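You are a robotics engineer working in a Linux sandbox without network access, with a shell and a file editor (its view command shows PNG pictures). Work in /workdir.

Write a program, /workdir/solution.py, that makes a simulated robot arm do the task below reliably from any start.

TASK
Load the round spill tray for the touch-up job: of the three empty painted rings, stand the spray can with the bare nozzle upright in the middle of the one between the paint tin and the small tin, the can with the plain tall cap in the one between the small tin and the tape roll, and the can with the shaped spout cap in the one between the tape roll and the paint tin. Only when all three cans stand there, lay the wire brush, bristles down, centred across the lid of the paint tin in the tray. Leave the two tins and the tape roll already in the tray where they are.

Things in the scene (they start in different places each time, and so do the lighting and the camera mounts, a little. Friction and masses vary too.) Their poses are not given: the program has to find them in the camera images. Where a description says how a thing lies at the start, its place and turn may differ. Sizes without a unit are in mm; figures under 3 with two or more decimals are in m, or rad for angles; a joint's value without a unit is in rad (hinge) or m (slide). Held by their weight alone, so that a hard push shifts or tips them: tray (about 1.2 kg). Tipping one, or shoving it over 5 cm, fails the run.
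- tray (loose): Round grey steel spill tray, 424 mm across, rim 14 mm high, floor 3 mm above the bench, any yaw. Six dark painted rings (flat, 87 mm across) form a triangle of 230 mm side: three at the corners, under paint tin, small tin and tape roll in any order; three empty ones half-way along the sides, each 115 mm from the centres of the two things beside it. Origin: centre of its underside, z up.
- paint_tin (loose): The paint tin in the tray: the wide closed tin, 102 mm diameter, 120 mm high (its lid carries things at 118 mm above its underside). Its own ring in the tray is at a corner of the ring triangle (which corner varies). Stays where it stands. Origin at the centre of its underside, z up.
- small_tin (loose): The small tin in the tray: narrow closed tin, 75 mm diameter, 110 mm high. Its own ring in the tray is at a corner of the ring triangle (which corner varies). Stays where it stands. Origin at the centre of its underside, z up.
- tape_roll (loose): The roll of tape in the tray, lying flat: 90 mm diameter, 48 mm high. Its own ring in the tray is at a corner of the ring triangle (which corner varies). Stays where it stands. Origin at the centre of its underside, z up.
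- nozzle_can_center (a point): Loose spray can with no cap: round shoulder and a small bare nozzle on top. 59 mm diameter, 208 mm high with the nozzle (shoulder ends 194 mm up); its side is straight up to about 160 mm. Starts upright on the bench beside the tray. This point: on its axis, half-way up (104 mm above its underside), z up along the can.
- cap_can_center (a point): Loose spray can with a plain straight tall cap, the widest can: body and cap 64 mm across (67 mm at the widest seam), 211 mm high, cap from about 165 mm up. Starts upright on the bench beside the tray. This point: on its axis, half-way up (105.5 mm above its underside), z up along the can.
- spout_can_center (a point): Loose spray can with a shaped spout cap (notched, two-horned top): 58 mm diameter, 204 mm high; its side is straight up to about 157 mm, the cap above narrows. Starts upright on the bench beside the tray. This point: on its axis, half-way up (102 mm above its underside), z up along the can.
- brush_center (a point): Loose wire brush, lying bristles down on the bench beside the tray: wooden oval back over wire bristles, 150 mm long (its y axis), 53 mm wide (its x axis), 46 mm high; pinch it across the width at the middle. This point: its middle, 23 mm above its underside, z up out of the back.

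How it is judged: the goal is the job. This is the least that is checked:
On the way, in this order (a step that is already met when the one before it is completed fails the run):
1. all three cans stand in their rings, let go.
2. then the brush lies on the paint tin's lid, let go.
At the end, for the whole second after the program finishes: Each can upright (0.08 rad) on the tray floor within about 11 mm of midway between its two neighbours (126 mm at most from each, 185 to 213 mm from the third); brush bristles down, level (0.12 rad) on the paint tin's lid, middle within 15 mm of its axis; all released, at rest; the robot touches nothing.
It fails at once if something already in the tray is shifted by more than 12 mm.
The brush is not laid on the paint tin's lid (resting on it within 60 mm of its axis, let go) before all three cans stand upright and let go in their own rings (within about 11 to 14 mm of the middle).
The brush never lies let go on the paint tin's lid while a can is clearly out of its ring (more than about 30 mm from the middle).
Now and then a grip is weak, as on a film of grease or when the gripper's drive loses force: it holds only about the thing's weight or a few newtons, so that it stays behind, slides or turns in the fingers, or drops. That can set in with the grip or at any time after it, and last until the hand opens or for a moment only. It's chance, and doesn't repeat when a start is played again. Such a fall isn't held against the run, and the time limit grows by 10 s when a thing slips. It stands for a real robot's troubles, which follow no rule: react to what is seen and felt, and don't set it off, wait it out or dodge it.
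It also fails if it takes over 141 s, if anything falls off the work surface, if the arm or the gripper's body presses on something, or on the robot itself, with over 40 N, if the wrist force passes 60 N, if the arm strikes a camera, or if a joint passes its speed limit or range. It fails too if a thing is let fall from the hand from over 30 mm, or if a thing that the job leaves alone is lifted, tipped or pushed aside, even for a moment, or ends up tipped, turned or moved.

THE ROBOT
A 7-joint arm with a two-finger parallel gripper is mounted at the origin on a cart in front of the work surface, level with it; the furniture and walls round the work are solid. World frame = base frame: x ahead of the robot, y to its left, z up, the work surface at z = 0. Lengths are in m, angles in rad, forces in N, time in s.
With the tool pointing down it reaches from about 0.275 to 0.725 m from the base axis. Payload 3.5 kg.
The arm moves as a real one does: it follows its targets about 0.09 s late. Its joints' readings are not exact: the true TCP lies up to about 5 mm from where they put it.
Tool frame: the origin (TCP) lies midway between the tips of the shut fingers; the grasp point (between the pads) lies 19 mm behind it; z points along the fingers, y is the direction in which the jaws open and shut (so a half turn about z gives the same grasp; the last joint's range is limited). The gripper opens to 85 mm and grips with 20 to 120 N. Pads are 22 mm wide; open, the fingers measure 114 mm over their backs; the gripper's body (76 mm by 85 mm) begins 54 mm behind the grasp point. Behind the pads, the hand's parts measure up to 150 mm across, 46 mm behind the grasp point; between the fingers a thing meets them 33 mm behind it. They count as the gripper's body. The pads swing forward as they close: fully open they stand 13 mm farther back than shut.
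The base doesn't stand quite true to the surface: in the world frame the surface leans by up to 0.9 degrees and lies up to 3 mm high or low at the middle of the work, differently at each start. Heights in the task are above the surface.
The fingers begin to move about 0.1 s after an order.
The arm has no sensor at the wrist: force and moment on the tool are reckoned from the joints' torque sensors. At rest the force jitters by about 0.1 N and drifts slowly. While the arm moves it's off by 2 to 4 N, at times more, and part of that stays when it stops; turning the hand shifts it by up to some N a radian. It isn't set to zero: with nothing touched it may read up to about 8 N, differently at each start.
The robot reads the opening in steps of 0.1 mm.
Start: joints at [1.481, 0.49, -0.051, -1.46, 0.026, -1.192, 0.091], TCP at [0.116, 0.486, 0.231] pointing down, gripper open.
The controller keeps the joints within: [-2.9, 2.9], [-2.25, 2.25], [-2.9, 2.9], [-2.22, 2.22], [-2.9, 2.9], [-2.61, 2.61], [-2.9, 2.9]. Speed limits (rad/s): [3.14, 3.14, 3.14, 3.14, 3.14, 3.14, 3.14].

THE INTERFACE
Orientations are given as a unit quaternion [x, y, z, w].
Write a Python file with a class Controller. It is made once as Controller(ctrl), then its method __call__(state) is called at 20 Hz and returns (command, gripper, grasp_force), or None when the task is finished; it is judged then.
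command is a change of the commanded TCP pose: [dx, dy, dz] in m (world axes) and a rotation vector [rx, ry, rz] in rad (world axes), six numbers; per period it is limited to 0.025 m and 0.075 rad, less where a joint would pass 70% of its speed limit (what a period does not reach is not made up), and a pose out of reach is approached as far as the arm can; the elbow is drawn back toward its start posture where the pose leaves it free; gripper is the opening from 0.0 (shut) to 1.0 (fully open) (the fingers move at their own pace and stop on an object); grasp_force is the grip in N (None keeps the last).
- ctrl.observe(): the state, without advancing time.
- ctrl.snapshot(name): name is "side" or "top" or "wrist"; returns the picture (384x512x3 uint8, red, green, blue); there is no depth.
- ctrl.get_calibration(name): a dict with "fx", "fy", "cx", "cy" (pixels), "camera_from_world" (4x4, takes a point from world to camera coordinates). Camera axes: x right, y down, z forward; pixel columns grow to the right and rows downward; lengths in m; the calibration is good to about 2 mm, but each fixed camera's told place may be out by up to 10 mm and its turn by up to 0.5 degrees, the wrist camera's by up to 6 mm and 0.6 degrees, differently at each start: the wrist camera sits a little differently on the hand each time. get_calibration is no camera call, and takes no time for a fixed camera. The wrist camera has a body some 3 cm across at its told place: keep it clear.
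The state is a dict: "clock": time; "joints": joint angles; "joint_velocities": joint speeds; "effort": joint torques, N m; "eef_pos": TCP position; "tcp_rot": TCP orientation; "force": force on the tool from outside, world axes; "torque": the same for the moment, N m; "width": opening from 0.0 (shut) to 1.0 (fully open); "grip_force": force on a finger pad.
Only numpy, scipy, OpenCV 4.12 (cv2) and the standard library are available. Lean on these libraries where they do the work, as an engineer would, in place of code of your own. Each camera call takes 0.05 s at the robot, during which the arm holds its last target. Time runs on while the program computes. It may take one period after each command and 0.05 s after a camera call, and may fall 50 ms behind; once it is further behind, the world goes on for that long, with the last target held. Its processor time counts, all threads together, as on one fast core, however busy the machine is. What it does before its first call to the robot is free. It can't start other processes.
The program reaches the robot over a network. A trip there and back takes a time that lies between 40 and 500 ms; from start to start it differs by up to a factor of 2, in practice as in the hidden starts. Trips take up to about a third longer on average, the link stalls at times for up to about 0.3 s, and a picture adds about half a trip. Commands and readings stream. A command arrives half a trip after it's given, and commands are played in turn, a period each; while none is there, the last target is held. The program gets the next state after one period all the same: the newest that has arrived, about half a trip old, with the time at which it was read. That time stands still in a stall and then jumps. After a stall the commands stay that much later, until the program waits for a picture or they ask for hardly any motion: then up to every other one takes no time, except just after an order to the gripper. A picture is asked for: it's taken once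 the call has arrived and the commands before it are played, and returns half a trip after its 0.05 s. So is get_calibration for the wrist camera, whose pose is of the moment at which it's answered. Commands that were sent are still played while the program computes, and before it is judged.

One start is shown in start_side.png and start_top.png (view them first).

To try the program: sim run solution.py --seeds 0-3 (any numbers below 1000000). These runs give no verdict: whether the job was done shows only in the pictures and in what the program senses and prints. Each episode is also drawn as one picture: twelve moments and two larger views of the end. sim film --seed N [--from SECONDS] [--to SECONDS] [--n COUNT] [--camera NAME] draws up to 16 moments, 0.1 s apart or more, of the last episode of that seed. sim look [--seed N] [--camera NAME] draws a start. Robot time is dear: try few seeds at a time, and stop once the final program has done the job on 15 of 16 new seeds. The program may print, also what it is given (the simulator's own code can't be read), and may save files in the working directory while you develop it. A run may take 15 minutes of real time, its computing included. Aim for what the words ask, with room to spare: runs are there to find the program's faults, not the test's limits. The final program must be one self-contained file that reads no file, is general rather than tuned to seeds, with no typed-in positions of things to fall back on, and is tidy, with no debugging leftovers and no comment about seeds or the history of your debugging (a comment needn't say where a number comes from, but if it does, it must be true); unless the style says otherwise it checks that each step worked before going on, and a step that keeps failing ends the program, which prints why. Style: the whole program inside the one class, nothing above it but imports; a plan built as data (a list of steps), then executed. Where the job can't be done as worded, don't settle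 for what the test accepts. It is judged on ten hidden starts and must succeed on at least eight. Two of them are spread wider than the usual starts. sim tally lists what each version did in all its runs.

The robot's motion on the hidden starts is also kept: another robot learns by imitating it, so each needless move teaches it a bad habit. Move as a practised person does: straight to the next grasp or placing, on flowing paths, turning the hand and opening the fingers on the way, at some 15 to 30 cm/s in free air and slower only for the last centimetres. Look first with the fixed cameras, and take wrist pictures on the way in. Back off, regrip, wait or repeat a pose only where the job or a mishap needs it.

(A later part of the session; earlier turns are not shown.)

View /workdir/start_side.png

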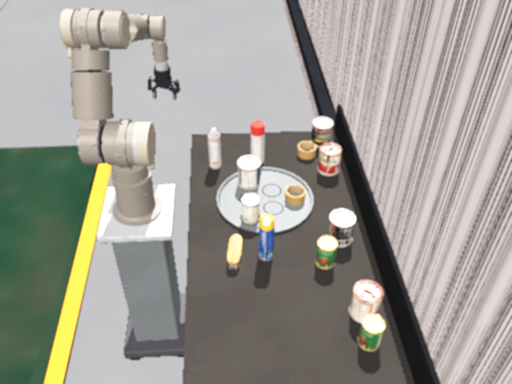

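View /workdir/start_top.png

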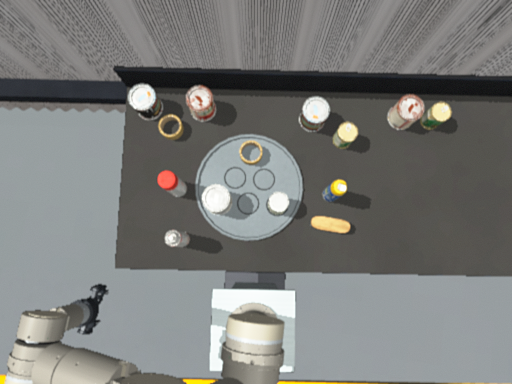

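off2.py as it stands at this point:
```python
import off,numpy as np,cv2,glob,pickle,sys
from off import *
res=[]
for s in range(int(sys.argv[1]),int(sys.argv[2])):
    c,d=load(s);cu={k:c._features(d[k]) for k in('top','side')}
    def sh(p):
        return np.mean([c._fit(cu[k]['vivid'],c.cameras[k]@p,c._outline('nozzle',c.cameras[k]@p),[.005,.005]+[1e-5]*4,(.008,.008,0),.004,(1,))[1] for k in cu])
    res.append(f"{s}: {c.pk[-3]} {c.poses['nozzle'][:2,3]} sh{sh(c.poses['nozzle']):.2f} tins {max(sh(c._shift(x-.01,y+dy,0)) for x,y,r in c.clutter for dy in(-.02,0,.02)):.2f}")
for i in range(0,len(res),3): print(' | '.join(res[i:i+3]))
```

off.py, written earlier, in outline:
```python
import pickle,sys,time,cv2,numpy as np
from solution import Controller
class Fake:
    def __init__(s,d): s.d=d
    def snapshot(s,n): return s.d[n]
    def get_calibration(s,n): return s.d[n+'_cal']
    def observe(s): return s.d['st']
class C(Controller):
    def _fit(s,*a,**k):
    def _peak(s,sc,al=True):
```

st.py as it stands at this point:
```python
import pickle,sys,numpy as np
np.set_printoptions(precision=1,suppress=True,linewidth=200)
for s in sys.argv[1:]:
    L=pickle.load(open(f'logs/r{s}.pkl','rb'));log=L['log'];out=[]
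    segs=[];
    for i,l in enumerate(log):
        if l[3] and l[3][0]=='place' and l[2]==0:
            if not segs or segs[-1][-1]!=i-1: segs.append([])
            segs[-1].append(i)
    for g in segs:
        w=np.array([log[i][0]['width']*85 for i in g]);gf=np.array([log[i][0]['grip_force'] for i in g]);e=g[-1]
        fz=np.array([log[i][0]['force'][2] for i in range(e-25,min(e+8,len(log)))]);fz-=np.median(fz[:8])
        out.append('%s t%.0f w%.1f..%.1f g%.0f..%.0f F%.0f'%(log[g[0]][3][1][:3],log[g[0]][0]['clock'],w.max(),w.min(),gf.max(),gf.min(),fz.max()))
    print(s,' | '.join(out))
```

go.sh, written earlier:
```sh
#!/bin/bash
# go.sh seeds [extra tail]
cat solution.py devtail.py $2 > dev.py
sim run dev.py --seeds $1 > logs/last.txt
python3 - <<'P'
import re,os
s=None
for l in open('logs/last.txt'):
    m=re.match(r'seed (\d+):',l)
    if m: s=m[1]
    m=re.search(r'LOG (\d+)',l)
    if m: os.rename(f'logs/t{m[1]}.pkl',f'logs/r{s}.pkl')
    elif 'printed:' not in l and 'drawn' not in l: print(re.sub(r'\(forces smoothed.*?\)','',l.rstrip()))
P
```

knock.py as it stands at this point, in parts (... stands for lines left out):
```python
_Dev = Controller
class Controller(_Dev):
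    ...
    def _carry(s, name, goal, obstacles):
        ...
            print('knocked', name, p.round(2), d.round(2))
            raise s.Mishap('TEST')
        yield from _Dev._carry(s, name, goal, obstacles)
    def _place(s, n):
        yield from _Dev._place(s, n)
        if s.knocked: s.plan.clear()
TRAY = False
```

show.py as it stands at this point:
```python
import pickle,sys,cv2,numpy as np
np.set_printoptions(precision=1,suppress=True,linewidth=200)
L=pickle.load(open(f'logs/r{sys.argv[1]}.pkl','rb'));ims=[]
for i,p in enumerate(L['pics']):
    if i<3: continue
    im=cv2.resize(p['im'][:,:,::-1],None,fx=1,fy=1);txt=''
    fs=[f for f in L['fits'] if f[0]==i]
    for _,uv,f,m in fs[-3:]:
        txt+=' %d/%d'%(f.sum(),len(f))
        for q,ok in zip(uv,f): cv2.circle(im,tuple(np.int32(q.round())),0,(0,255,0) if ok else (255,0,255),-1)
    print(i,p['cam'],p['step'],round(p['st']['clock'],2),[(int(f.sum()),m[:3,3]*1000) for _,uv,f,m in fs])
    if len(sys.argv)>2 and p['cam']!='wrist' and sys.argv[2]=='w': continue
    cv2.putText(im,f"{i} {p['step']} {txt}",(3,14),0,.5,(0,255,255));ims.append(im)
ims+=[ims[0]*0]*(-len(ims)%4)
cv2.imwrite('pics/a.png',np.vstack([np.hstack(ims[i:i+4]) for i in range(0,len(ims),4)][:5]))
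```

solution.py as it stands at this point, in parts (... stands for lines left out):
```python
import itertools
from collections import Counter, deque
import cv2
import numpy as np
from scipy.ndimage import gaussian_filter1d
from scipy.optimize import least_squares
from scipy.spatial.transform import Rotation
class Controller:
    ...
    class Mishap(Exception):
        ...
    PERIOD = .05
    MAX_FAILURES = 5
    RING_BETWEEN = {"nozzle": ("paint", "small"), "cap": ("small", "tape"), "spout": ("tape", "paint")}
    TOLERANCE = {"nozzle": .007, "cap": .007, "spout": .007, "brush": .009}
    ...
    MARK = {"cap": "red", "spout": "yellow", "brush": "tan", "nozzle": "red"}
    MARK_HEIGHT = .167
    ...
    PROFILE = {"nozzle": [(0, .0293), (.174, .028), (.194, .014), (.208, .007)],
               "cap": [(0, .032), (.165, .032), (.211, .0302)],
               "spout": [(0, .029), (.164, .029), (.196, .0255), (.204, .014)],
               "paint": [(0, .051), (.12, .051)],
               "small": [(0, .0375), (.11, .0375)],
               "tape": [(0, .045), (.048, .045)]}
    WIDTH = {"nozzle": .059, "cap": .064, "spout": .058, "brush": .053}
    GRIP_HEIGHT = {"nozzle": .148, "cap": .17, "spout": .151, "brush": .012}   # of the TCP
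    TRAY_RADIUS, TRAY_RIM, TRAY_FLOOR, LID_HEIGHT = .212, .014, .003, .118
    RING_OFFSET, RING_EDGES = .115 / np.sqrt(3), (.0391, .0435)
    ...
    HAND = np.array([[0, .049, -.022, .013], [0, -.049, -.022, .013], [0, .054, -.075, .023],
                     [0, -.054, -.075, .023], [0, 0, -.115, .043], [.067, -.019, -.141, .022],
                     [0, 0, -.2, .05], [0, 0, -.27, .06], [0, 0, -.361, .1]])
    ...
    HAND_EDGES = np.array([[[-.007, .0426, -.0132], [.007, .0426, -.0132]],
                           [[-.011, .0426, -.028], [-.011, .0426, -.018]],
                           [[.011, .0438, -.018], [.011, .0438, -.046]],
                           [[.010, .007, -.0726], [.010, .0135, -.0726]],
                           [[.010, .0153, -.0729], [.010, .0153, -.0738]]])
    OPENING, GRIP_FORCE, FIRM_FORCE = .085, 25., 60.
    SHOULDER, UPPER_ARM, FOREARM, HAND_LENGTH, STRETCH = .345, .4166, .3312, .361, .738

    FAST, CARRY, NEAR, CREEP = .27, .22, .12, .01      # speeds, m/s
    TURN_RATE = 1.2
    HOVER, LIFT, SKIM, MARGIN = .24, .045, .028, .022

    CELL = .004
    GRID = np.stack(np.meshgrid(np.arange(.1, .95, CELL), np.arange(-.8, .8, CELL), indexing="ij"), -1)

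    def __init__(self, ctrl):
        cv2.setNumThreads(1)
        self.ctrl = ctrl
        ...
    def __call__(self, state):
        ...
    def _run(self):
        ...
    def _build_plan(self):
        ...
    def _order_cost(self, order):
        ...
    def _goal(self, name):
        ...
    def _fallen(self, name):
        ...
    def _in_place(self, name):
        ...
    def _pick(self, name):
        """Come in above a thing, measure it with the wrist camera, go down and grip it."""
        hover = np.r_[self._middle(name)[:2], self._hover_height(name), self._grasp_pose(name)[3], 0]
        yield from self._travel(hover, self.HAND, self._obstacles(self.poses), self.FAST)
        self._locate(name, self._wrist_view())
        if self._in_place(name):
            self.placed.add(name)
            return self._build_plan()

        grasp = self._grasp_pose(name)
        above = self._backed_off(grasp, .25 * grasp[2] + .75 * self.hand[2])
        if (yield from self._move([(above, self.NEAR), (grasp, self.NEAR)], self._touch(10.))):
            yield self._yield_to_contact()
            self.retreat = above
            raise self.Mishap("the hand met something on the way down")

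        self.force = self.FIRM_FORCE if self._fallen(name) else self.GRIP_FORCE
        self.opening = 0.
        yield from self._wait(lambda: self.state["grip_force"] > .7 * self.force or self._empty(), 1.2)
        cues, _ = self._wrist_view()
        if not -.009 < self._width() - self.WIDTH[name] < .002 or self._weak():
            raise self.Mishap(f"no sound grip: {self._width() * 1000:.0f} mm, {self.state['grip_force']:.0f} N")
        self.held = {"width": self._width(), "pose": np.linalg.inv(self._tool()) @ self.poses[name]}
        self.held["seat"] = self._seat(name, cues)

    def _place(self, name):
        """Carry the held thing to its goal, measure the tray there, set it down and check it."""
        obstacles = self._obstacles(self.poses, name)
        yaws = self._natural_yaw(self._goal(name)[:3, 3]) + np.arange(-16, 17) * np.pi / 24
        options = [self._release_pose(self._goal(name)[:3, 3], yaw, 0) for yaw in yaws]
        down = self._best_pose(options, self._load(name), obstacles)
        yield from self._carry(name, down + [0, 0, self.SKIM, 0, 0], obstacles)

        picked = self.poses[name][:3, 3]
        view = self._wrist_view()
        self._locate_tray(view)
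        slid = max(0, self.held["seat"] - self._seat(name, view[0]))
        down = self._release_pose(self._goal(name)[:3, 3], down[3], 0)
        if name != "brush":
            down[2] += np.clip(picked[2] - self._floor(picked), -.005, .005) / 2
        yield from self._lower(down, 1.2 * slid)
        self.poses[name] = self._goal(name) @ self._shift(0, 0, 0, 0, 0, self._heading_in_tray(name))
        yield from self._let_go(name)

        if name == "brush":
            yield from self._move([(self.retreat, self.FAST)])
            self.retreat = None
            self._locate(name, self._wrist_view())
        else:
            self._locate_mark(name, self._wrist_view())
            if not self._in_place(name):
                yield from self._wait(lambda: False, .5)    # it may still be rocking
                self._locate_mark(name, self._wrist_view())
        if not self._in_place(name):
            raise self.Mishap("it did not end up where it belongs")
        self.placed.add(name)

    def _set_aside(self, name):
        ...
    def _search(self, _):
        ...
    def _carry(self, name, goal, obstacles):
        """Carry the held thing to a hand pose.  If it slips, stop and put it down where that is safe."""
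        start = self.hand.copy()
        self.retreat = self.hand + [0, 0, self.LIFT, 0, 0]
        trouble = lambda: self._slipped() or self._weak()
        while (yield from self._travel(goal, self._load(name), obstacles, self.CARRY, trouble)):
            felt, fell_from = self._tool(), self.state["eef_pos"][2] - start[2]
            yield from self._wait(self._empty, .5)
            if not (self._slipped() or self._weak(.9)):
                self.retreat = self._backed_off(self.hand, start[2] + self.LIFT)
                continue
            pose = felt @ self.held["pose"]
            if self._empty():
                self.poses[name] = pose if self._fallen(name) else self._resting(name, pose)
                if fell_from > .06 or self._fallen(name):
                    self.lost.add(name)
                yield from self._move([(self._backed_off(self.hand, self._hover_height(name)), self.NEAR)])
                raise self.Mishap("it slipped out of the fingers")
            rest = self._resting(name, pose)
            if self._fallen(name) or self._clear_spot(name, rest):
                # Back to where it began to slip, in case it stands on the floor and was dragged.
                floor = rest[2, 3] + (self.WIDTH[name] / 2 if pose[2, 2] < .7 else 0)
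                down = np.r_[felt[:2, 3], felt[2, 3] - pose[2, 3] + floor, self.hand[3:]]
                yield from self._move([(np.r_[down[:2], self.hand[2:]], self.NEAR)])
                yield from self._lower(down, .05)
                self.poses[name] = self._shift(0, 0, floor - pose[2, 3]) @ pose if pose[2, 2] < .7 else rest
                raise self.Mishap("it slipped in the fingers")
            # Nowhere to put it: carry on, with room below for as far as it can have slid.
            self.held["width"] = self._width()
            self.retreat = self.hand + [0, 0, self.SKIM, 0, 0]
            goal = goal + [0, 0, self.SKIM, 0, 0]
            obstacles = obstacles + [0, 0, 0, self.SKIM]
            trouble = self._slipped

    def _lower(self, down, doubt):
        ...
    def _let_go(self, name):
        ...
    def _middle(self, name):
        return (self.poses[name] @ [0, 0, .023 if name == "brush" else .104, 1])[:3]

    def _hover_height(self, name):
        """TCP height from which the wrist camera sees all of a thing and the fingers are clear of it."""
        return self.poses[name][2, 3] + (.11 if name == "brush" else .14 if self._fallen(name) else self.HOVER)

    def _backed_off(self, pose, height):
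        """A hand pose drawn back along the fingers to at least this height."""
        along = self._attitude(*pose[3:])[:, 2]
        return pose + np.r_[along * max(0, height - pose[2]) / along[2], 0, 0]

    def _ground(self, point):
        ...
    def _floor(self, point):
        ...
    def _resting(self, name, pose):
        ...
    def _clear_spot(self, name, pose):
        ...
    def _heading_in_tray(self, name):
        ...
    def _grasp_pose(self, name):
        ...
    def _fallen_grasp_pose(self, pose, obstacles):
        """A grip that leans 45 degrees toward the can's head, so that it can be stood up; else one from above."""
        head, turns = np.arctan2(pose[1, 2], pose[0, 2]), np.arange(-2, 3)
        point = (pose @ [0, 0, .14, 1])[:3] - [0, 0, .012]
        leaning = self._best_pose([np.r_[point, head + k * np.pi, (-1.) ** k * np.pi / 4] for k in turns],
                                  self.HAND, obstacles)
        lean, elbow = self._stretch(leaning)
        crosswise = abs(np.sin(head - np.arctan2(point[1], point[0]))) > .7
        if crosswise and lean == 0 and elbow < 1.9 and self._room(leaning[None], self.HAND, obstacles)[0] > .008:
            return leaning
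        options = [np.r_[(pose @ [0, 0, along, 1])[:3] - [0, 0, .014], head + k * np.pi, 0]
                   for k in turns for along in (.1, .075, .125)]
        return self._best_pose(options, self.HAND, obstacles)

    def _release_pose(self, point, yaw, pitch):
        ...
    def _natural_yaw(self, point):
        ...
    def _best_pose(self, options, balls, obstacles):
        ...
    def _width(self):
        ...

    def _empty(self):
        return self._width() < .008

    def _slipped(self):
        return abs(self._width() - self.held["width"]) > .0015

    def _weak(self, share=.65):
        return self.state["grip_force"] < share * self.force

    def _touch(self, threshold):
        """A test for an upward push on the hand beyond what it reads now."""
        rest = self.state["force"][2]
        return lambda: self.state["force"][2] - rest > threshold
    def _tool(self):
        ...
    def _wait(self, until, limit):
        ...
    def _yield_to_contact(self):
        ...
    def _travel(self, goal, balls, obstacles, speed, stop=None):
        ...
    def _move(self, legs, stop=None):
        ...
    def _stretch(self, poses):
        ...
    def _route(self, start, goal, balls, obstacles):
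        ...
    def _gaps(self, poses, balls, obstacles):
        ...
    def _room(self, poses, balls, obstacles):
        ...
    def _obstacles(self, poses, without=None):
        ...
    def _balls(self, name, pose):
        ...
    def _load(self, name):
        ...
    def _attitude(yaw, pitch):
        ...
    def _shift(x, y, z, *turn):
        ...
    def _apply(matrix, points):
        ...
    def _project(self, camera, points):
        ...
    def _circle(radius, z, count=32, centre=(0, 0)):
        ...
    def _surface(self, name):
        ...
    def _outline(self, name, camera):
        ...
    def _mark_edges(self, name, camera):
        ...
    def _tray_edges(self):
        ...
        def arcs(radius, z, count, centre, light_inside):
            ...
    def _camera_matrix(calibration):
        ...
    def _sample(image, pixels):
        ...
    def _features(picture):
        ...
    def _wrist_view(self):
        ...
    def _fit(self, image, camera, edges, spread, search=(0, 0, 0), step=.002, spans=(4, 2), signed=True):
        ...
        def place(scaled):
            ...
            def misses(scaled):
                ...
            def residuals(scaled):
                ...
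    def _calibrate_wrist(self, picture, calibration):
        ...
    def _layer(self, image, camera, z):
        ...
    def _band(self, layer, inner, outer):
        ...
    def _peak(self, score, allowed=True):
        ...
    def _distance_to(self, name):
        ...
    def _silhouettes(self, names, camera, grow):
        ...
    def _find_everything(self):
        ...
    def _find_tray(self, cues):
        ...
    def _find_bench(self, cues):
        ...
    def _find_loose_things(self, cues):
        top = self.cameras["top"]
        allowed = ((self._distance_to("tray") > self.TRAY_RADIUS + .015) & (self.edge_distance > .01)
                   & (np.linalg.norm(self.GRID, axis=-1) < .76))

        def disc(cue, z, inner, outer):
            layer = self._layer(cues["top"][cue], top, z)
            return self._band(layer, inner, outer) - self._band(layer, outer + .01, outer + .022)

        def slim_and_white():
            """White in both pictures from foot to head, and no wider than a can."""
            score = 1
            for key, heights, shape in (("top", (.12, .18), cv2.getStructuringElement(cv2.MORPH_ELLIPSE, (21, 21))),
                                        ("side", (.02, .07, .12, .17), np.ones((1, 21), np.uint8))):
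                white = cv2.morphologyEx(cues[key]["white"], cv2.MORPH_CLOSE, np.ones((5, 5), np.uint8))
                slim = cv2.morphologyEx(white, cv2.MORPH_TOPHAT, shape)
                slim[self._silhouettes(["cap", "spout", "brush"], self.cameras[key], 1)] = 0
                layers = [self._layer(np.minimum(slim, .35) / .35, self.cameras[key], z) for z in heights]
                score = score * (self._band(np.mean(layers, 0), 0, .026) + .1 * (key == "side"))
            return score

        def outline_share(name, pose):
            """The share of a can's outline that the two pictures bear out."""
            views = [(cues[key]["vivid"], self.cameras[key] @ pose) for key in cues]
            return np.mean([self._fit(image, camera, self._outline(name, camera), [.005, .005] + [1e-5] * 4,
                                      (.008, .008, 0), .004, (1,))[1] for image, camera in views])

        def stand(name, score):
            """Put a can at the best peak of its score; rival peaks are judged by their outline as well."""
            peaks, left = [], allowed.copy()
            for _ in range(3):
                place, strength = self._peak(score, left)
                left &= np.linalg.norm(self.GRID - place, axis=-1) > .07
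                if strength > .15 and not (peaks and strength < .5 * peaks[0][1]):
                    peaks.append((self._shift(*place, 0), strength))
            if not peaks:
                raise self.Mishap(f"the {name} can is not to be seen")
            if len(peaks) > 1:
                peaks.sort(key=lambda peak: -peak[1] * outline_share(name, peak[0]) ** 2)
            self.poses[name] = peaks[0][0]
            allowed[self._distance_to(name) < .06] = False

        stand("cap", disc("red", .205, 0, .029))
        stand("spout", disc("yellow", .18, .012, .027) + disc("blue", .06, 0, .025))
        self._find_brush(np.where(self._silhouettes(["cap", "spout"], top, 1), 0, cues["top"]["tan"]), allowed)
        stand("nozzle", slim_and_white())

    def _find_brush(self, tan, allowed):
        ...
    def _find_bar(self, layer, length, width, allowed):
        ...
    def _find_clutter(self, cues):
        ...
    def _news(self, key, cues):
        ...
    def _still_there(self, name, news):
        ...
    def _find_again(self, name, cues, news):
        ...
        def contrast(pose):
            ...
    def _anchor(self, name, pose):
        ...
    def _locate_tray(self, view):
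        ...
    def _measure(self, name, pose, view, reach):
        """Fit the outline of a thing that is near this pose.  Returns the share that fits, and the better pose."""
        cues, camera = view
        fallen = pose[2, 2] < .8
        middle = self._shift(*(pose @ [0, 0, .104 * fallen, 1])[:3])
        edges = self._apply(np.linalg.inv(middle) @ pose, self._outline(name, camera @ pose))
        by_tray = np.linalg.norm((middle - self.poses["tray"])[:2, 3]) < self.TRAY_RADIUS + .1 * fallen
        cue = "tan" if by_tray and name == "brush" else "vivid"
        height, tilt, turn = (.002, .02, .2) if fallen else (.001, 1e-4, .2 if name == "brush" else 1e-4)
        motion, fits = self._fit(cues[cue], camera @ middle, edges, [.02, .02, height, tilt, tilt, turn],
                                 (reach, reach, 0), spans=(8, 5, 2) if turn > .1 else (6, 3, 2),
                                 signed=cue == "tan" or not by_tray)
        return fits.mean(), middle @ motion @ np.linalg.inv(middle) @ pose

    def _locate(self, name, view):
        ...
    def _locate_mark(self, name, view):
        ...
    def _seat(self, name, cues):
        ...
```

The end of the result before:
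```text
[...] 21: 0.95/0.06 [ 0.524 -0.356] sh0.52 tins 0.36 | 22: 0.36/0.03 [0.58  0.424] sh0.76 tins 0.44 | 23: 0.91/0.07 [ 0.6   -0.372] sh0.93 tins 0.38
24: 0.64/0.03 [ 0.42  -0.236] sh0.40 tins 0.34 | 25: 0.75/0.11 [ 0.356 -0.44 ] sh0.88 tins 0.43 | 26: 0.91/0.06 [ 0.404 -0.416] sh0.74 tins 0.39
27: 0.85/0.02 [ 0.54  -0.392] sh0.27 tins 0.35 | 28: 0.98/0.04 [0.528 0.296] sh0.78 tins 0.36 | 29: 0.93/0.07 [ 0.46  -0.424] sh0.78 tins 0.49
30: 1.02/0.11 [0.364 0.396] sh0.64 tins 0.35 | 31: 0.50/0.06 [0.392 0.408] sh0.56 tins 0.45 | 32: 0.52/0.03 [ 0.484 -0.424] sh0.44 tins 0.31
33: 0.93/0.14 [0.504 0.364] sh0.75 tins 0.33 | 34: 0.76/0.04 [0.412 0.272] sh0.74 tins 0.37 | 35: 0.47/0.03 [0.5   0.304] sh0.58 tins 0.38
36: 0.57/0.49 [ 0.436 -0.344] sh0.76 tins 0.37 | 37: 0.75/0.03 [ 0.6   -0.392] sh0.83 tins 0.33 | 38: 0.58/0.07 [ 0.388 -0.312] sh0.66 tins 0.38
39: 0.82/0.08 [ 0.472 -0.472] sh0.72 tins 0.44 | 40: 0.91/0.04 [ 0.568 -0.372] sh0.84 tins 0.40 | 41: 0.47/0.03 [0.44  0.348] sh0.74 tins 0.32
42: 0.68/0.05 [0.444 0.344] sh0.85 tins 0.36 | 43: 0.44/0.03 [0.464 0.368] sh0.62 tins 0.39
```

```bash
cd /workdir; python3 - <<'E'
exec(open('ed.py').read())
r1('''                white = cv2.morphologyEx(cues[key]["white"], cv2.MORPH_CLOSE, np.ones((5, 5), np.uint8))
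                slim = cv2.morphologyEx(white, cv2.MORPH_TOPHAT, shape)
''','''                filled = [cv2.morphologyEx(np.minimum(cues[key][cue], ceiling), cv2.MORPH_CLOSE, np.ones((5, 5)))
                          for cue, ceiling in (("white", 1.), ("vivid", .9))]
                slim = np.minimum(*(cv2.morphologyEx(image, cv2.MORPH_TOPHAT, shape) for image in filled))
''')
save()
E
python3 off2.py 0 44 | sed 's/sh[0-9.]* tins [0-9.]*//g'; python3 - <<'E'
import off,numpy as np
# the same with the reach limit lifted, so that every spare tin competes
import re
src=open('solution.py').read().replace('axis=-1) < .76))','axis=-1) < 1.1))');ns={};exec(src,ns)
import pickle
out=[]
for s in range(44):
    d=pickle.load(open(f'data/s{s}.pkl','rb'));a=off.load(s)[0];c=ns['Controller'](off.Fake(d));c.state=d['st'];c._find_everything()
    out+=[(s,k) for k in c.WIDTH if np.linalg.norm((a.poses[k]-c.poses[k])[:2,3])>.01]
print(out)
E
```

```text
0: 0.95/0.03 [0.396 0.264]  | 1: 0.53/0.01 [ 0.536 -0.4  ]  | 2: 0.99/0.04 [ 0.32  -0.292] 
3: 0.27/0.02 [ 0.472 -0.336]  | 4: 0.40/0.01 [ 0.512 -0.244]  | 5: 0.37/0.03 [0.472 0.4  ] 
6: 0.48/0.05 [0.6   0.404]  | 7: 0.55/0.01 [0.62  0.284]  | 8: 0.46/0.01 [ 0.464 -0.424] 
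9: 0.64/0.02 [ 0.464 -0.312]  | 10: 0.38/0.02 [0.484 0.256]  | 11: 0.94/0.04 [0.32 0.28] 
12: 0.75/0.01 [ 0.564 -0.368]  | 13: 0.32/0.04 [0.516 0.452]  | 14: 0.67/0.03 [ 0.6   -0.248] 
15: 0.76/0.04 [0.488 0.336]  | 16: 0.79/0.02 [ 0.496 -0.424]  | 17: 0.88/0.03 [0.352 0.296] 
18: 0.90/0.05 [ 0.416 -0.356]  | 19: 1.00/0.02 [ 0.308 -0.308]  | 20: 0.84/0.14 [ 0.5 -0.5] 
21: 0.50/0.01 [ 0.524 -0.352]  | 22: 0.36/0.02 [0.58  0.424]  | 23: 0.91/0.07 [ 0.6   -0.372] 
24: 0.43/0.01 [ 0.42  -0.236]  | 25: 0.72/0.09 [ 0.352 -0.44 ]  | 26: 0.88/0.05 [ 0.404 -0.416] 
27: 0.55/0.02 [ 0.54  -0.396]  | 28: 0.95/0.02 [0.528 0.292]  | 29: 0.92/0.06 [ 0.46  -0.424] 
30: 0.82/0.09 [0.364 0.396]  | 31: 0.50/0.05 [0.392 0.408]  | 32: 0.49/0.01 [ 0.484 -0.424] 
33: 0.88/0.13 [0.504 0.364]  | 34: 0.76/0.02 [0.412 0.272]  | 35: 0.44/0.02 [0.5   0.304] 
36: 0.46/0.02 [ 0.436 -0.348]  | 37: 0.73/0.03 [ 0.6   -0.392]  | 38: 0.53/0.01 [ 0.384 -0.312] 
39: 0.81/0.07 [ 0.472 -0.472]  | 40: 0.86/0.03 [ 0.568 -0.372]  | 41: 0.45/0.03 [0.44  0.348] 
42: 0.63/0.04 [0.444 0.344]  | 43: 0.26/0.02 [0.464 0.372] 
[]
```

```bash
cd /workdir; python3 - <<'E'
exec(open('ed.py').read())
rep('        def outline_share','        stand("cap"','''        def stand(name, score):
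            place, strength = self._peak(score, allowed)
            if strength < .08:
                raise self.Mishap(f"the {name} can is not to be seen")
            self.poses[name] = self._shift(*place, 0)
            allowed[self._distance_to(name) < .06] = False

''')
save()
E
cat > drop.py <<'E'

_Dev = Controller
class Controller(_Dev):
    LIFT, MARGIN = .024, .009
    fired = 0; n = 0
    def __call__(s, st):
        r = _Dev.__call__(s, st)
        if r is not None and s.held and s.step_[0] == 'place' and s.fired < 5:
            s.n += 1
            if s.n > 14 + int(abs(s.poses['tray'][0, 3]) * 1e5) % 14 * (s.fired == 0):
                if not s.fired: print('drop at', round(st['clock'], 1), np.round(s.hand, 3))
                s.fired += 1; r = (r[0], (s.held['width'] + .007) / .085, r[2])
        return r
    def _place(s, n):
        yield from _Dev._place(s, n)
        if s.fired: s.plan.clear()
E
./go.sh 4-7 drop.py; sed 's/TRAY = False/TRAY = True/' knock.py > knock2.py; ./go.sh 8-11 knock2.py
```

```text
seed 4: ran (16.41 s, 0.21 s of it while the program computed)
  peaks : {'wrist_N': 28.32, 'joint_speed': 0.24}
    drop at 5.5 [0.432 0.3   0.199 0.577 0.   ]
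    7.5 s, place cap: it slipped in the fingers
        cap doubt 0.2 dz 0.3 off [ 0.9  4.6 -0. ] fit 1.00
        cap doubt 0.2 dz 0.3 off [ 0.9  4.6 -0. ] fit 1.00
    Done: the three cans stand in their rings and the brush lies on the paint tin.
seed 5: ran (16.74 s, 0.18 s of it while the program computed)
  peaks : {'wrist_N': 14.01, 'joint_speed': 0.16}
    drop at 4.9 [0.4   0.242 0.179 0.537 0.   ]
        spout doubt 32.7 dz 18.5 off [-11.4  11.4   0.1] fit 1.00
        spout doubt 32.7 dz 18.5 off [-10.1  12.1   0.1] fit 1.00
    9.9 s, place spout: it did not end up where it belongs
        spout doubt 0.3 dz -0.6 off [0.8 0.8 0. ] fit 1.00
        spout doubt 0.3 dz -0.6 off [0.8 0.8 0. ] fit 1.00
    Done: the three cans stand in their rings and the brush lies on the paint tin.
seed 6: ran (16.54 s, 0.18 s of it while the program computed)
  peaks : {'wrist_N': 49.92, 'joint_speed': 0.22}
    drop at 5.6 [0.61  0.303 0.182 0.411 0.   ]
        spout doubt 0.0 dz 17.3 off [-16.5   9.6   0.1] fit 0.93
        spout doubt 0.0 dz 17.3 off [-16.7  10.6   0.1] fit 1.00
    9.6 s, place spout: it did not end up where it belongs
        spout doubt 0.0 dz -0.6 off [-0.2  1.3  0. ] fit 1.00
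        spout doubt 0.0 dz -0.6 off [-0.2  1.3  0. ] fit 1.00
    Done: the three cans stand in their rings and the brush lies on the paint tin.
seed 7: ran (16.34 s, 0.18 s of it while the program computed)
  peaks : {'wrist_N': 30.72, 'joint_speed': 0.18}
    drop at 5.9 [0.543 0.176 0.183 0.299 0.   ]
    7.8 s, place spout: it slipped in the fingers
        spout doubt 0.0 dz -1.6 off [-0.1  3.5  0. ] fit 1.00
        spout doubt 0.0 dz -1.6 off [-0.1  3.5  0. ] fit 1.00
    Done: the three cans stand in their rings and the brush lies on the paint tin.
4 run
seed 8: ran (73.31 s, 0.37 s of it while the program computed)
  peaks : {'wrist_N': 14.51, 'joint_speed': 0.35}
    no room
        cap doubt 0.0 dz -1.3 off [ 0.1 -1.8  0. ] fit 1.00
        cap doubt 0.0 dz -1.3 off [ 0.1 -1.8  0. ] fit 1.00
    14.0 s, pick nozzle: no sound grip: 55 mm, 13 N
    knocked nozzle [ 0.46 -0.41] [0.38 0.93]
    21.9 s, place nozzle: TEST
    23.5 s, pick nozzle: the wrist camera does not find it there
      found {'spout': ([0.422, -0.306, 0.104], [0.0, 0.0, 1.0]), 'brush': ([0.518, 0.325, 0.021], [0.0, 0.0, 1.0]), 'nozzle': ([0.488, -0.316, 0.03], [0.3, 0.9, 0.0])}
      aside nozzle [ 0.5  -0.28  0.02 -1.86  0.  ]
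    43.8 s, pick nozzle: no sound grip: 55 mm, 18 N
      aside nozzle [ 0.3  -0.49  0.01 -2.52  0.  ]
      aside nozzle [ 0.39 -0.48  0.02 -2.56 -0.79]
        nozzle doubt 0.0 dz 0.6 off [ 3.8  4.7 -0. ] fit 0.90
        nozzle doubt 0.0 dz 0.6 off [ 3.8  4.7 -0. ] fit 0.90
    Done: the three cans stand in their rings and the brush lies on the paint tin.
seed 9: ran (49.49 s, 0.38 s of it while the program computed)
  peaks : {'wrist_N': 22.81, 'joint_speed': 0.34}
    knocked cap [0.6  0.37] [ 0.29 -0.96]
    9.3 s, place cap: TEST
    10.8 s, pick cap: the wrist camera does not find it there
      found {'cap': ([0.748, 0.292, 0.032], [0.6, -0.8, 0.0]), 'spout': ([0.584, -0.372, 0.105], [0.0, 0.0, 1.0]), 'brush': ([0.398, 0.368, 0.023], [0.0, 0.0, 1.0]), 'nozzle': ([0.456, -0.316, 0.105], [0.0, 0.0, 1.0])}
      aside cap [ 0.75  0.29  0.02 -0.96  0.  ]
      aside cap [ 0.35 -0.49  0.02 -2.51  0.79]
        nozzle doubt 0.1 dz 0.3 off [ 0.8 -4.3  0. ] fit 0.73
        nozzle doubt 0.1 dz 0.3 off [ 0.8 -4.3  0. ] fit 0.73
    Done: the three cans stand in their rings and the brush lies on the paint tin.
seed 10: stopped at 17.34 s: the force at the wrist passed 60 N (17.34 s, 0.39 s of it while the program computed)
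  peaks : {'wrist_N': 62.5, 'joint_speed': 0.28}
    knocked nozzle [0.49 0.25] [ 0.29 -0.96]
    9.3 s, place nozzle: TEST
    11.0 s, pick nozzle: the wrist camera does not find it there
      found {'cap': ([0.639, -0.299, 0.105], [0.0, 0.0, 1.0]), 'spout': ([0.552, 0.324, 0.105], [0.0, 0.0, 1.0]), 'brush': ([0.499, -0.356, 0.025], [0.0, 0.0, 1.0]), 'nozzle': ([0.512, 0.124, 0.034], [-0.2, 1.0, 0.0])}
seed 11: ran (39.19 s, 0.23 s of it while the program computed)
  peaks : {'wrist_N': 15.09, 'joint_speed': 0.3}
    no room
        cap doubt 0.6 dz 0.0 off [-2.  -5.2  0. ] fit 1.00
        cap doubt 0.6 dz 0.0 off [-2.  -5.2  0. ] fit 1.00
    no room
        spout doubt 0.2 dz 1.2 off [-2.  -1.5  0. ] fit 1.00
        spout doubt 0.2 dz 1.2 off [-2.  -1.5  0. ] fit 1.00
    no room
        nozzle doubt 0.1 dz 0.1 off [ 1.3  1.  -0. ] fit 0.83
        nozzle doubt 0.1 dz 0.1 off [ 1.3  1.  -0. ] fit 0.83
    no room
        brush doubt 9.3 dz 6.0 off [-3.9  1.7 -3.3] fit 1.00
    Done: the three cans stand in their rings and the brush lies on the paint tin.
4 run
```

```bash
cd /workdir; sim film --seed 10 --from 14.6 --to 17.34 --n 8 --camera wrist;  python3 st.py 5 6; python3 show.py 9 w >/dev/null
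```

View /workdir/pics/part_4_10.png

```text
picture: /workdir/pics/part_4_10.png
5 spo t4 w61.8..52.2 g28..0 F18 | spo t13 w54.5..54.5 g28..27 F13
6 spo t4 w61.7..48.2 g30..0 F61 | spo t12 w55.5..55.1 g28..25 F5
```

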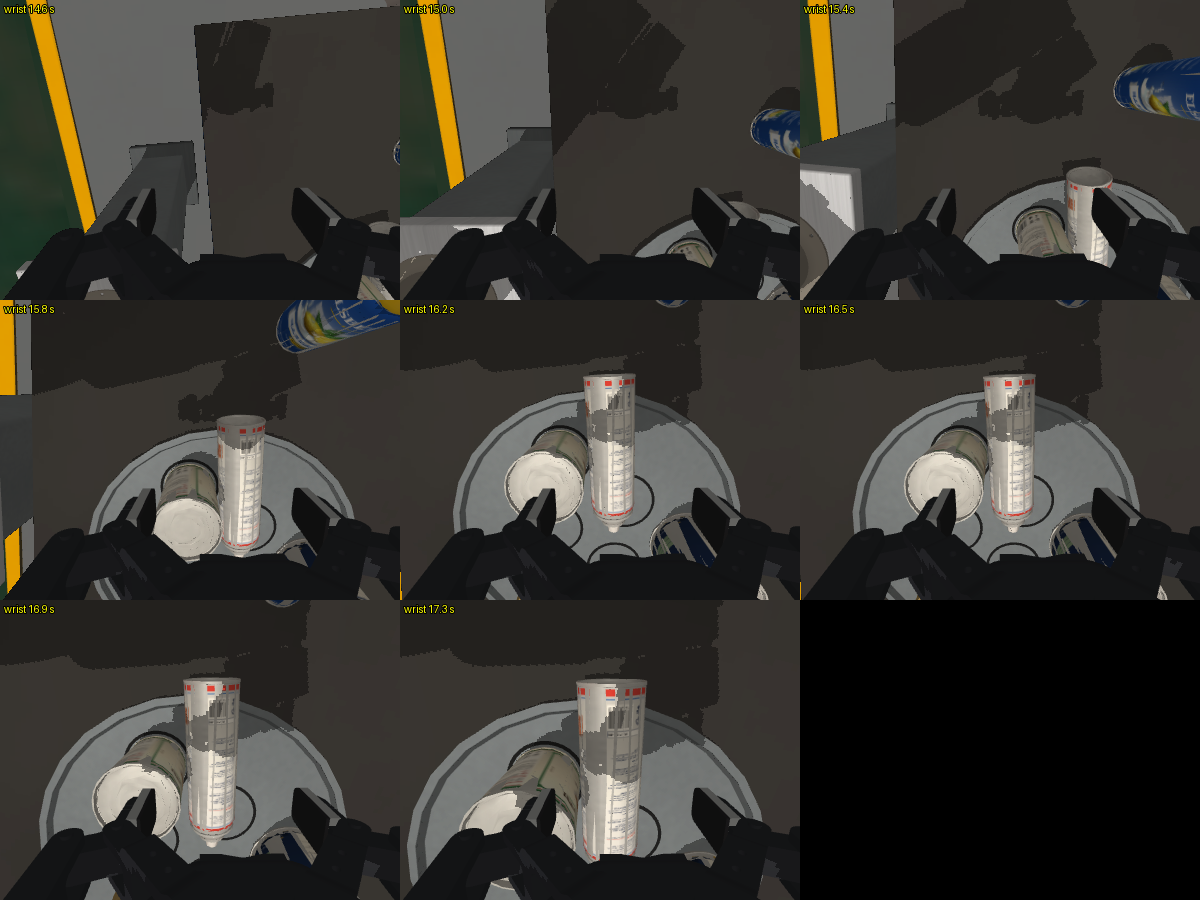

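```bash
cd /workdir; python3 - <<'E'
exec(open('ed.py').read())
r1('''            if not (self._slipped() or self._weak(.9)):
                self.retreat = self._backed_off(self.hand, start[2] + self.LIFT)
                continue
''','')
r1('''    def _weak(self, share=.65):
        return self.state["grip_force"] < share * self.force''','''    def _weak(self):
        return self.state["grip_force"] < .65 * self.force''')
r1('''            self.held["width"] = self._width()
            self.retreat = self.hand + [0, 0, self.SKIM, 0, 0]
''','''            self.held.update(width=self._width(), shaken=True)
            self.retreat = self._backed_off(self.hand, start[2] + self.LIFT) + [0, 0, self.SKIM, 0, 0]
''')
r1('''        self.held = {"width": self._width(), "pose": np.linalg.inv(self._tool()) @ self.poses[name]}''','''        self.held = {"width": self._width(), "shaken": False, "pose": np.linalg.inv(self._tool()) @ self.poses[name]}''')
r1('''        slid = max(0, self.held["seat"] - self._seat(name, view[0]))
''','''        slid = abs(self.held["seat"] - self._seat(name, view[0]))
        shaken = self.held["shaken"] or slid > .004 or abs(self._width() - self.held["width"]) > .0006
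''')
r1("self._lower(down, 1.2 * slid)","self._lower(down, self.ANY_HEIGHT if shaken else slid)")
r1("self._lower(down, .05)","self._lower(down, self.ANY_HEIGHT)")
r1("    TURN_RATE = 1.2\n","    TURN_RATE = 1.2\n    ANY_HEIGHT = .05    # how far a thing can slide before it leaves the fingers\n")
r1('''        options = [np.r_[(pose @ [0, 0, along, 1])[:3] - [0, 0, .014], head + k * np.pi, 0]
                   for k in turns for along in (.1, .075, .125)]
        return self._best_pose(options, self.HAND, obstacles)
''','''        for along in (.1, .075, .125, .05, .15, .025):
            point = (pose @ [0, 0, along, 1])[:3] - [0, 0, .014]
            upright = self._best_pose([np.r_[point, head + k * np.pi, 0] for k in turns], self.HAND, obstacles)
            if self._room(upright[None], self.HAND, obstacles)[0] > .003:
                return upright
        raise self.Mishap("it lies where the fingers cannot get round it")
''')
r1('''        hover = np.r_[self._middle(name)[:2], self._hover_height(name), self._grasp_pose(name)[3], 0]
''','''        hover = np.r_[self._middle(name)[:2], self._hover_height(name), self._hover_yaw(name), 0]
''')
r1('''    def _backed_off(self''','''    def _hover_yaw(self, name):
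        if not self._fallen(name):
            return self._grasp_pose(name)[3]
        pose = self.poses[name]
        yaws = np.arctan2(pose[1, 2], pose[0, 2]) + np.pi * np.arange(-2, 3)
        options = [np.r_[self._middle(name)[:2], self.HOVER, yaw, 0] for yaw in yaws]
        return self._best_pose(options, self.HAND, self._obstacles(self.poses))[3]

    def _backed_off(self''')
r1("(.002, .02, .2) if fallen","(.004, .04, .2) if fallen")
save()
E
cat > audit.py <<'E'
import off,numpy as np,sys
from off import *
import matplotlib
E
cat > audit.py <<'E'
import off,numpy as np,sys,cv2
from off import *
from scipy.spatial.transform import Rotation as R
ims=[]
for s in range(44):
    c,d=load(s);c._build_plan();names=[n for a,n in c.plan if a=='pick'];out=[];tot=0
    im=np.full((260,400,3),255,np.uint8);px=lambda p:(int(200-p[1]*330),int(290-p[0]*330))
    for x,y,r,t in c._obstacles(c.poses): cv2.circle(im,px((x,y)),int(r*330),(150,150,150))
    def run(g,balls,ob,col):
        global tot
        ps=[]
        for cmd in g: ps.append(c.hand.copy())
        ps=np.array(ps);tot+=len(ps)*.05
        for a,b in zip(ps,ps[1:]): cv2.line(im,px(a),px(b),col,1+int(max(0,a[2]-.19)*25*(col[2]>0)))
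        return c._room(ps,balls,ob).min(),ps
    for n in names:
        hv=np.r_[c._middle(n)[:2],c._hover_height(n),c._hover_yaw(n),0]
        r0,_=run(c._travel(hv,c.HAND,c._obstacles(c.poses),c.FAST),c.HAND,c._obstacles(c.poses,prev if n!=names[0] else None),(255,0,0))
        g=c._grasp_pose(n);ob=c._obstacles(c.poses,n);r1=c._room(g[None],c.HAND,ob)[0];c.hand=g;c.attitude=c._attitude(*g[3:])
        T=c._shift(*g[:3]);T[:3,:3]=c.attitude;c.held=dict(pose=np.linalg.inv(T)@c.poses[n]);gl=c._goal(n)[:3,3]
        dn=c._best_pose([c._release_pose(gl,y,0) for y in c._natural_yaw(gl)+np.arange(-16,17)*np.pi/24],c._load(n),ob)
        c.retreat=g+[0,0,c.LIFT,0,0];nt=ob[[i for i in range(len(ob)) if ob[i,2]<.2]]
        r2,ps=run(c._travel(dn+[0,0,c.SKIM,0,0],c._load(n),ob,c.CARRY),c._load(n),nt if n!='brush' else nt,(0,0,255))
        ob3=c._obstacles({k:v for k,v in c.poses.items() if k not in(n,'tray') and (k!='paint' or n!='brush')})
        r3=c._room(dn[None],c._load(n),ob3)[0]
        out.append('%s %2.0f %2.0f %2.0f %2.0f h%3.0f tw%4.1f'%(n[:3],min(99,r0*1e3),min(99,r1*1e3),min(99,r2*1e3),r3*1e3,(ps[:,2].max()-g[2])*1e3,dn[3]-np.arctan2(dn[1],dn[0])))
        c.hand=dn;c.attitude=c._attitude(*dn[3:]);T=c._shift(*dn[:3]);T[:3,:3]=c.attitude;c.poses[n]=T@c.held['pose'];c.held=None;c.retreat=c._backed_off(dn,c._hover_height(n));prev=n
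    print(s,' | '.join(out),'%.0fs'%tot);ims.append(im)
cv2.imwrite('pics/a.png',np.vstack([np.hstack(ims[i*5:i*5+5]) for i in range(4)]))
E
python3 audit.py
```

View /workdir/pics/a.png

```text
0 noz 36 99 24 35 h 44 tw-0.0 | spo 45 46 13 34 h145 tw-0.0 | cap 34 99  6 14 h135 tw-0.0 | bru 14 61  8 11 h233 tw 0.6 20s
1 cap 35 99 25 38 h 44 tw-0.0 | spo 45 38 29 35 h 44 tw-0.0 | noz 40 99 11 20 h229 tw-0.0 | bru 20 99 14 17 h149 tw 1.2 20s
2 spo 40 73 25 35 h 44 tw-0.0 | noz 41 99 13 18 h 73 tw-0.0 | cap 18 99 17 26 h 73 tw-0.0 | bru 26 99 13 15 h211 tw 1.4 20s
3 spo 41 99 25 35 h 44 tw-0.0 | noz 40 46 25 35 h 44 tw-0.0 | cap 37 99  6 21 h233 tw-0.0 | bru 21 99  2  9 h240 tw 0.9 22s
4 cap 35 77 21 38 h 44 tw-0.0 | spo 45 99 20 18 h 45 tw-0.0 | noz 18 99 11 14 h145 tw-0.0 | bru 14 99  9  9 h149 tw-0.5 20s
5 spo 41 83 28 35 h 44 tw-0.0 | noz 41 99 13 30 h145 tw-0.0 | cap 30 99 27 18 h 44 tw-0.0 | bru 18 99 13 21 h237 tw-1.0 20s
6 spo 41 45 15 35 h145 tw-0.0 | noz 40 50 16 35 h145 tw-0.0 | cap 37 99 22 21 h 44 tw-0.0 | bru 21 99 -4 12 h240 tw-1.1 21s
7 spo 41 20 20 35 h 44 tw-0.0 | noz 40 55 35 34 h 43 tw-0.0 | cap 38 99 12 14 h 73 tw-0.0 | bru 14 70  1 16 h232 tw-1.2 19s
8 cap 35 99 16 38 h 73 tw-0.0 | noz 41 51 17  8 h 44 tw-0.0 | spo  8 64 15 30 h145 tw-0.0 | bru 30 99  6 16 h233 tw 0.8 19s
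9 cap 36 68 15 38 h 73 tw-0.0 | spo 45 67 16 19 h 73 tw-0.0 | noz 19 99 10 18 h135 tw-0.0 | bru 18 99  9  9 h149 tw 0.8 20s
10 noz 39 30 26 34 h 43 tw-0.0 | spo 37 98 10 10 h135 tw-0.0 | cap 10 87 17 38 h 73 tw-0.0 | bru 23 80 10 10 h149 tw-0.6 18s
11 cap 35 99 26 38 h 44 tw-0.0 | spo 45 99 16 35 h 73 tw-0.0 | noz 37 99 17  6 h 44 tw-0.0 | bru  6 99  6 14 h233 tw-0.5 21s
12 spo 40 62 24 35 h 45 tw-0.0 | noz 40 99 13 35 h145 tw-0.0 | cap 37 99 25 18 h 44 tw-0.0 | bru 18 99 13 13 h149 tw-0.6 19s
13 noz 38 99 28 35 h 44 tw-0.0 | cap 37 99 19 16 h 72 tw-0.0 | spo 16 99 12 16 h 73 tw-0.0 | bru 16 99 10 10 h149 tw-0.7 19s
14 cap 33 68 28 38 h 44 tw-0.0 | spo 45 99 15 35 h 73 tw-0.0 | noz 36 99 17  8 h 44 tw-0.0 | bru  8 99  9  9 h149 tw-0.5 18s
15 cap 34 27 24 38 h 44 tw-0.0 | spo 45 99 18 35 h 76 tw-0.0 | noz 37 99 14  8 h135 tw-0.0 | bru  8 99 10 10 h149 tw-1.4 20s
16 cap 33 26 21 38 h 47 tw 0.5 | spo 45 99 16 18 h 73 tw 0.5 | noz 18 99 17 15 h 44 tw 0.5 | bru 15 99 17 20 h149 tw-0.9 19s
17 noz 37 99 21 35 h 70 tw-0.0 | cap 38 99 10 29 h135 tw-0.0 | spo 29 99 23 13 h 44 tw-0.0 | bru 13 99 10 10 h149 tw-0.7 18s
18 spo 40 99 11 35 h145 tw-0.0 | cap 38 99 31 18 h 44 tw-0.0 | noz 18 99 10 16 h135 tw-0.0 | bru 16 99  9  9 h149 tw 0.9 19s
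19 cap 35 99 30 38 h 44 tw-0.0 | spo 45 99 23 23 h 44 tw-0.0 | noz 23 99 12 11 h145 tw-0.0 | bru 11 25 -0 18 h236 tw 0.4 20s
20 cap 35 69 18 38 h 73 tw-0.0 | noz 41 99  8 35 h135 tw-0.0 | spo 37 99 20  6 h 44 tw-0.0 | bru  6 99  2 19 h237 tw-1.2 22s
21 spo 43 58 14 35 h145 tw-0.0 | noz 40 38 27 35 h 44 tw-0.0 | cap 37 99 25 14 h 44 tw-0.0 | bru 14 60 10 10 h149 tw 0.9 21s
22 noz 39 97 27 34 h 44 tw-0.0 | spo 38 99 23 10 h 43 tw-0.0 | cap 10 99 14 38 h 73 tw-0.0 | bru 21 83 10 10 h149 tw 1.0 19s
23 spo 42 99 27 35 h 44 tw-0.0 | noz 40 99 29 35 h 44 tw-0.0 | cap 37 99 26 18 h 44 tw-0.0 | bru 18 99 12 12 h149 tw 0.7 20s
24 spo 39 58 22 35 h 44 tw-0.0 | noz 40 99 19  9 h 44 tw-0.0 | cap  9 99 30 38 h 44 tw-0.0 | bru 41 99 15 20 h208 tw-1.5 20s
25 spo 40 99 23 35 h 44 tw-0.0 | cap 38 49 22 32 h 44 tw-0.0 | noz 32 99  7  6 h135 tw-0.0 | bru  6 79 11 11 h149 tw 1.4 19s
26 cap 34 81 25 38 h 44 tw-0.0 | spo 45 60 16 20 h135 tw-0.0 | noz 20 99  4 27 h145 tw-0.0 | bru 21 77 16 16 h149 tw-0.6 20s
27 cap 36 99 33 38 h 44 tw-0.0 | spo 45 45 15 35 h 76 tw-0.0 | noz 40 99 17  6 h 44 tw-0.0 | bru  6 99 -3 10 h240 tw-1.6 20s
28 cap 35 99 16 38 h 73 tw-0.0 | spo 45 99 12  6 h 76 tw-0.0 | noz  6 66 14 34 h145 tw-0.0 | bru 28 99  4 10 h240 tw-1.0 21s
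29 cap 36 83 26 38 h 44 tw-0.0 | spo 45 84 20 20 h 44 tw-0.0 | noz 20 99 24 13 h 44 tw-0.0 | bru 13 99 10 10 h149 tw 0.1 20s
30 noz 37 99 34 34 h 44 tw-0.0 | spo 45 75 10 33 h145 tw-0.0 | cap 33 99 26 14 h 43 tw-0.0 | bru 14 99 14 16 h233 tw-1.1 20s
31 noz 36 68 22 35 h 44 tw-0.0 | spo 37 99 23 35 h 44 tw-0.0 | cap 38 99 14 18 h 73 tw-0.0 | bru 18 99  9  9 h149 tw-1.5 20s
32 cap 34 99 29 38 h 44 tw-0.0 | spo 45 46 13 35 h 75 tw-0.0 | noz 37 99 11  7 h135 tw-0.0 | bru  7 25  9  9 h149 tw 0.3 19s
33 noz 38 99 28 34 h 44 tw-0.0 | cap 38 38 14 26 h 73 tw-0.0 | spo 26 99 23 16 h 44 tw-0.0 | bru 16 99  9  9 h149 tw 0.5 19s
34 noz 38 77 29 35 h 43 tw-0.0 | spo 45 67 23 10 h 44 tw-0.0 | cap 10 99 16 36 h 73 tw-0.0 | bru 21 99 14 14 h149 tw 1.1 20s
35 noz 38 99 26 35 h 44 tw-0.0 | cap 37 99  8 38 h135 tw-0.0 | spo 40 99  4 13 h145 tw-0.0 | bru 13 99 11 11 h149 tw 1.0 21s
36 spo 41 59 31 35 h 44 tw-0.0 | cap 38 99 16 38 h 73 tw-0.0 | noz 41 99 17 12 h 44 tw-0.0 | bru 12 99 17 18 h149 tw-0.9 18s
37 cap 35 99 12 38 h135 tw-0.0 | noz 41 73 19 35 h 73 tw-0.0 | spo 37 99 23 16 h 44 tw-0.0 | bru 16 99 12 14 h149 tw 0.5 20s
38 spo 42 99 28 35 h 44 tw-0.0 | noz 41 86 18 34 h 71 tw-0.0 | cap 34 99 25 18 h 44 tw-0.0 | bru 18 24 15 17 h175 tw 0.5 19s
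39 spo 43 53 29 35 h 44 tw-0.0 | noz 40 34 20 27 h 73 tw-0.0 | cap 27 99 25 14 h 44 tw-0.0 | bru 14 99 15 15 h149 tw 0.8 21s
40 spo 42 99 14 35 h 73 tw-0.0 | noz 40 88 24 20 h 44 tw-0.0 | cap 20 99 10 15 h135 tw-0.0 | bru 15 60  4  9 h239 tw 0.5 20s
41 cap 36 41 15 38 h135 tw-0.0 | noz 41 54 24 34 h 44 tw-0.0 | spo 37 99 13  9 h 72 tw-0.0 | bru  9 95 13 16 h149 tw-0.0 19s
42 noz 37 32 32 34 h 44 tw-0.0 | spo 37 99 13 35 h145 tw-0.0 | cap 38 99 25 14 h 44 tw-0.0 | bru 14 99  3  9 h240 tw-1.2 20s
43 cap 34 34 15 38 h 73 tw-0.0 | spo 45 99 12  6 h135 tw-0.0 | noz  6 99 13 35 h145 tw-0.0 | bru 37 54 -7 10 h236 tw 1.4 20s
```

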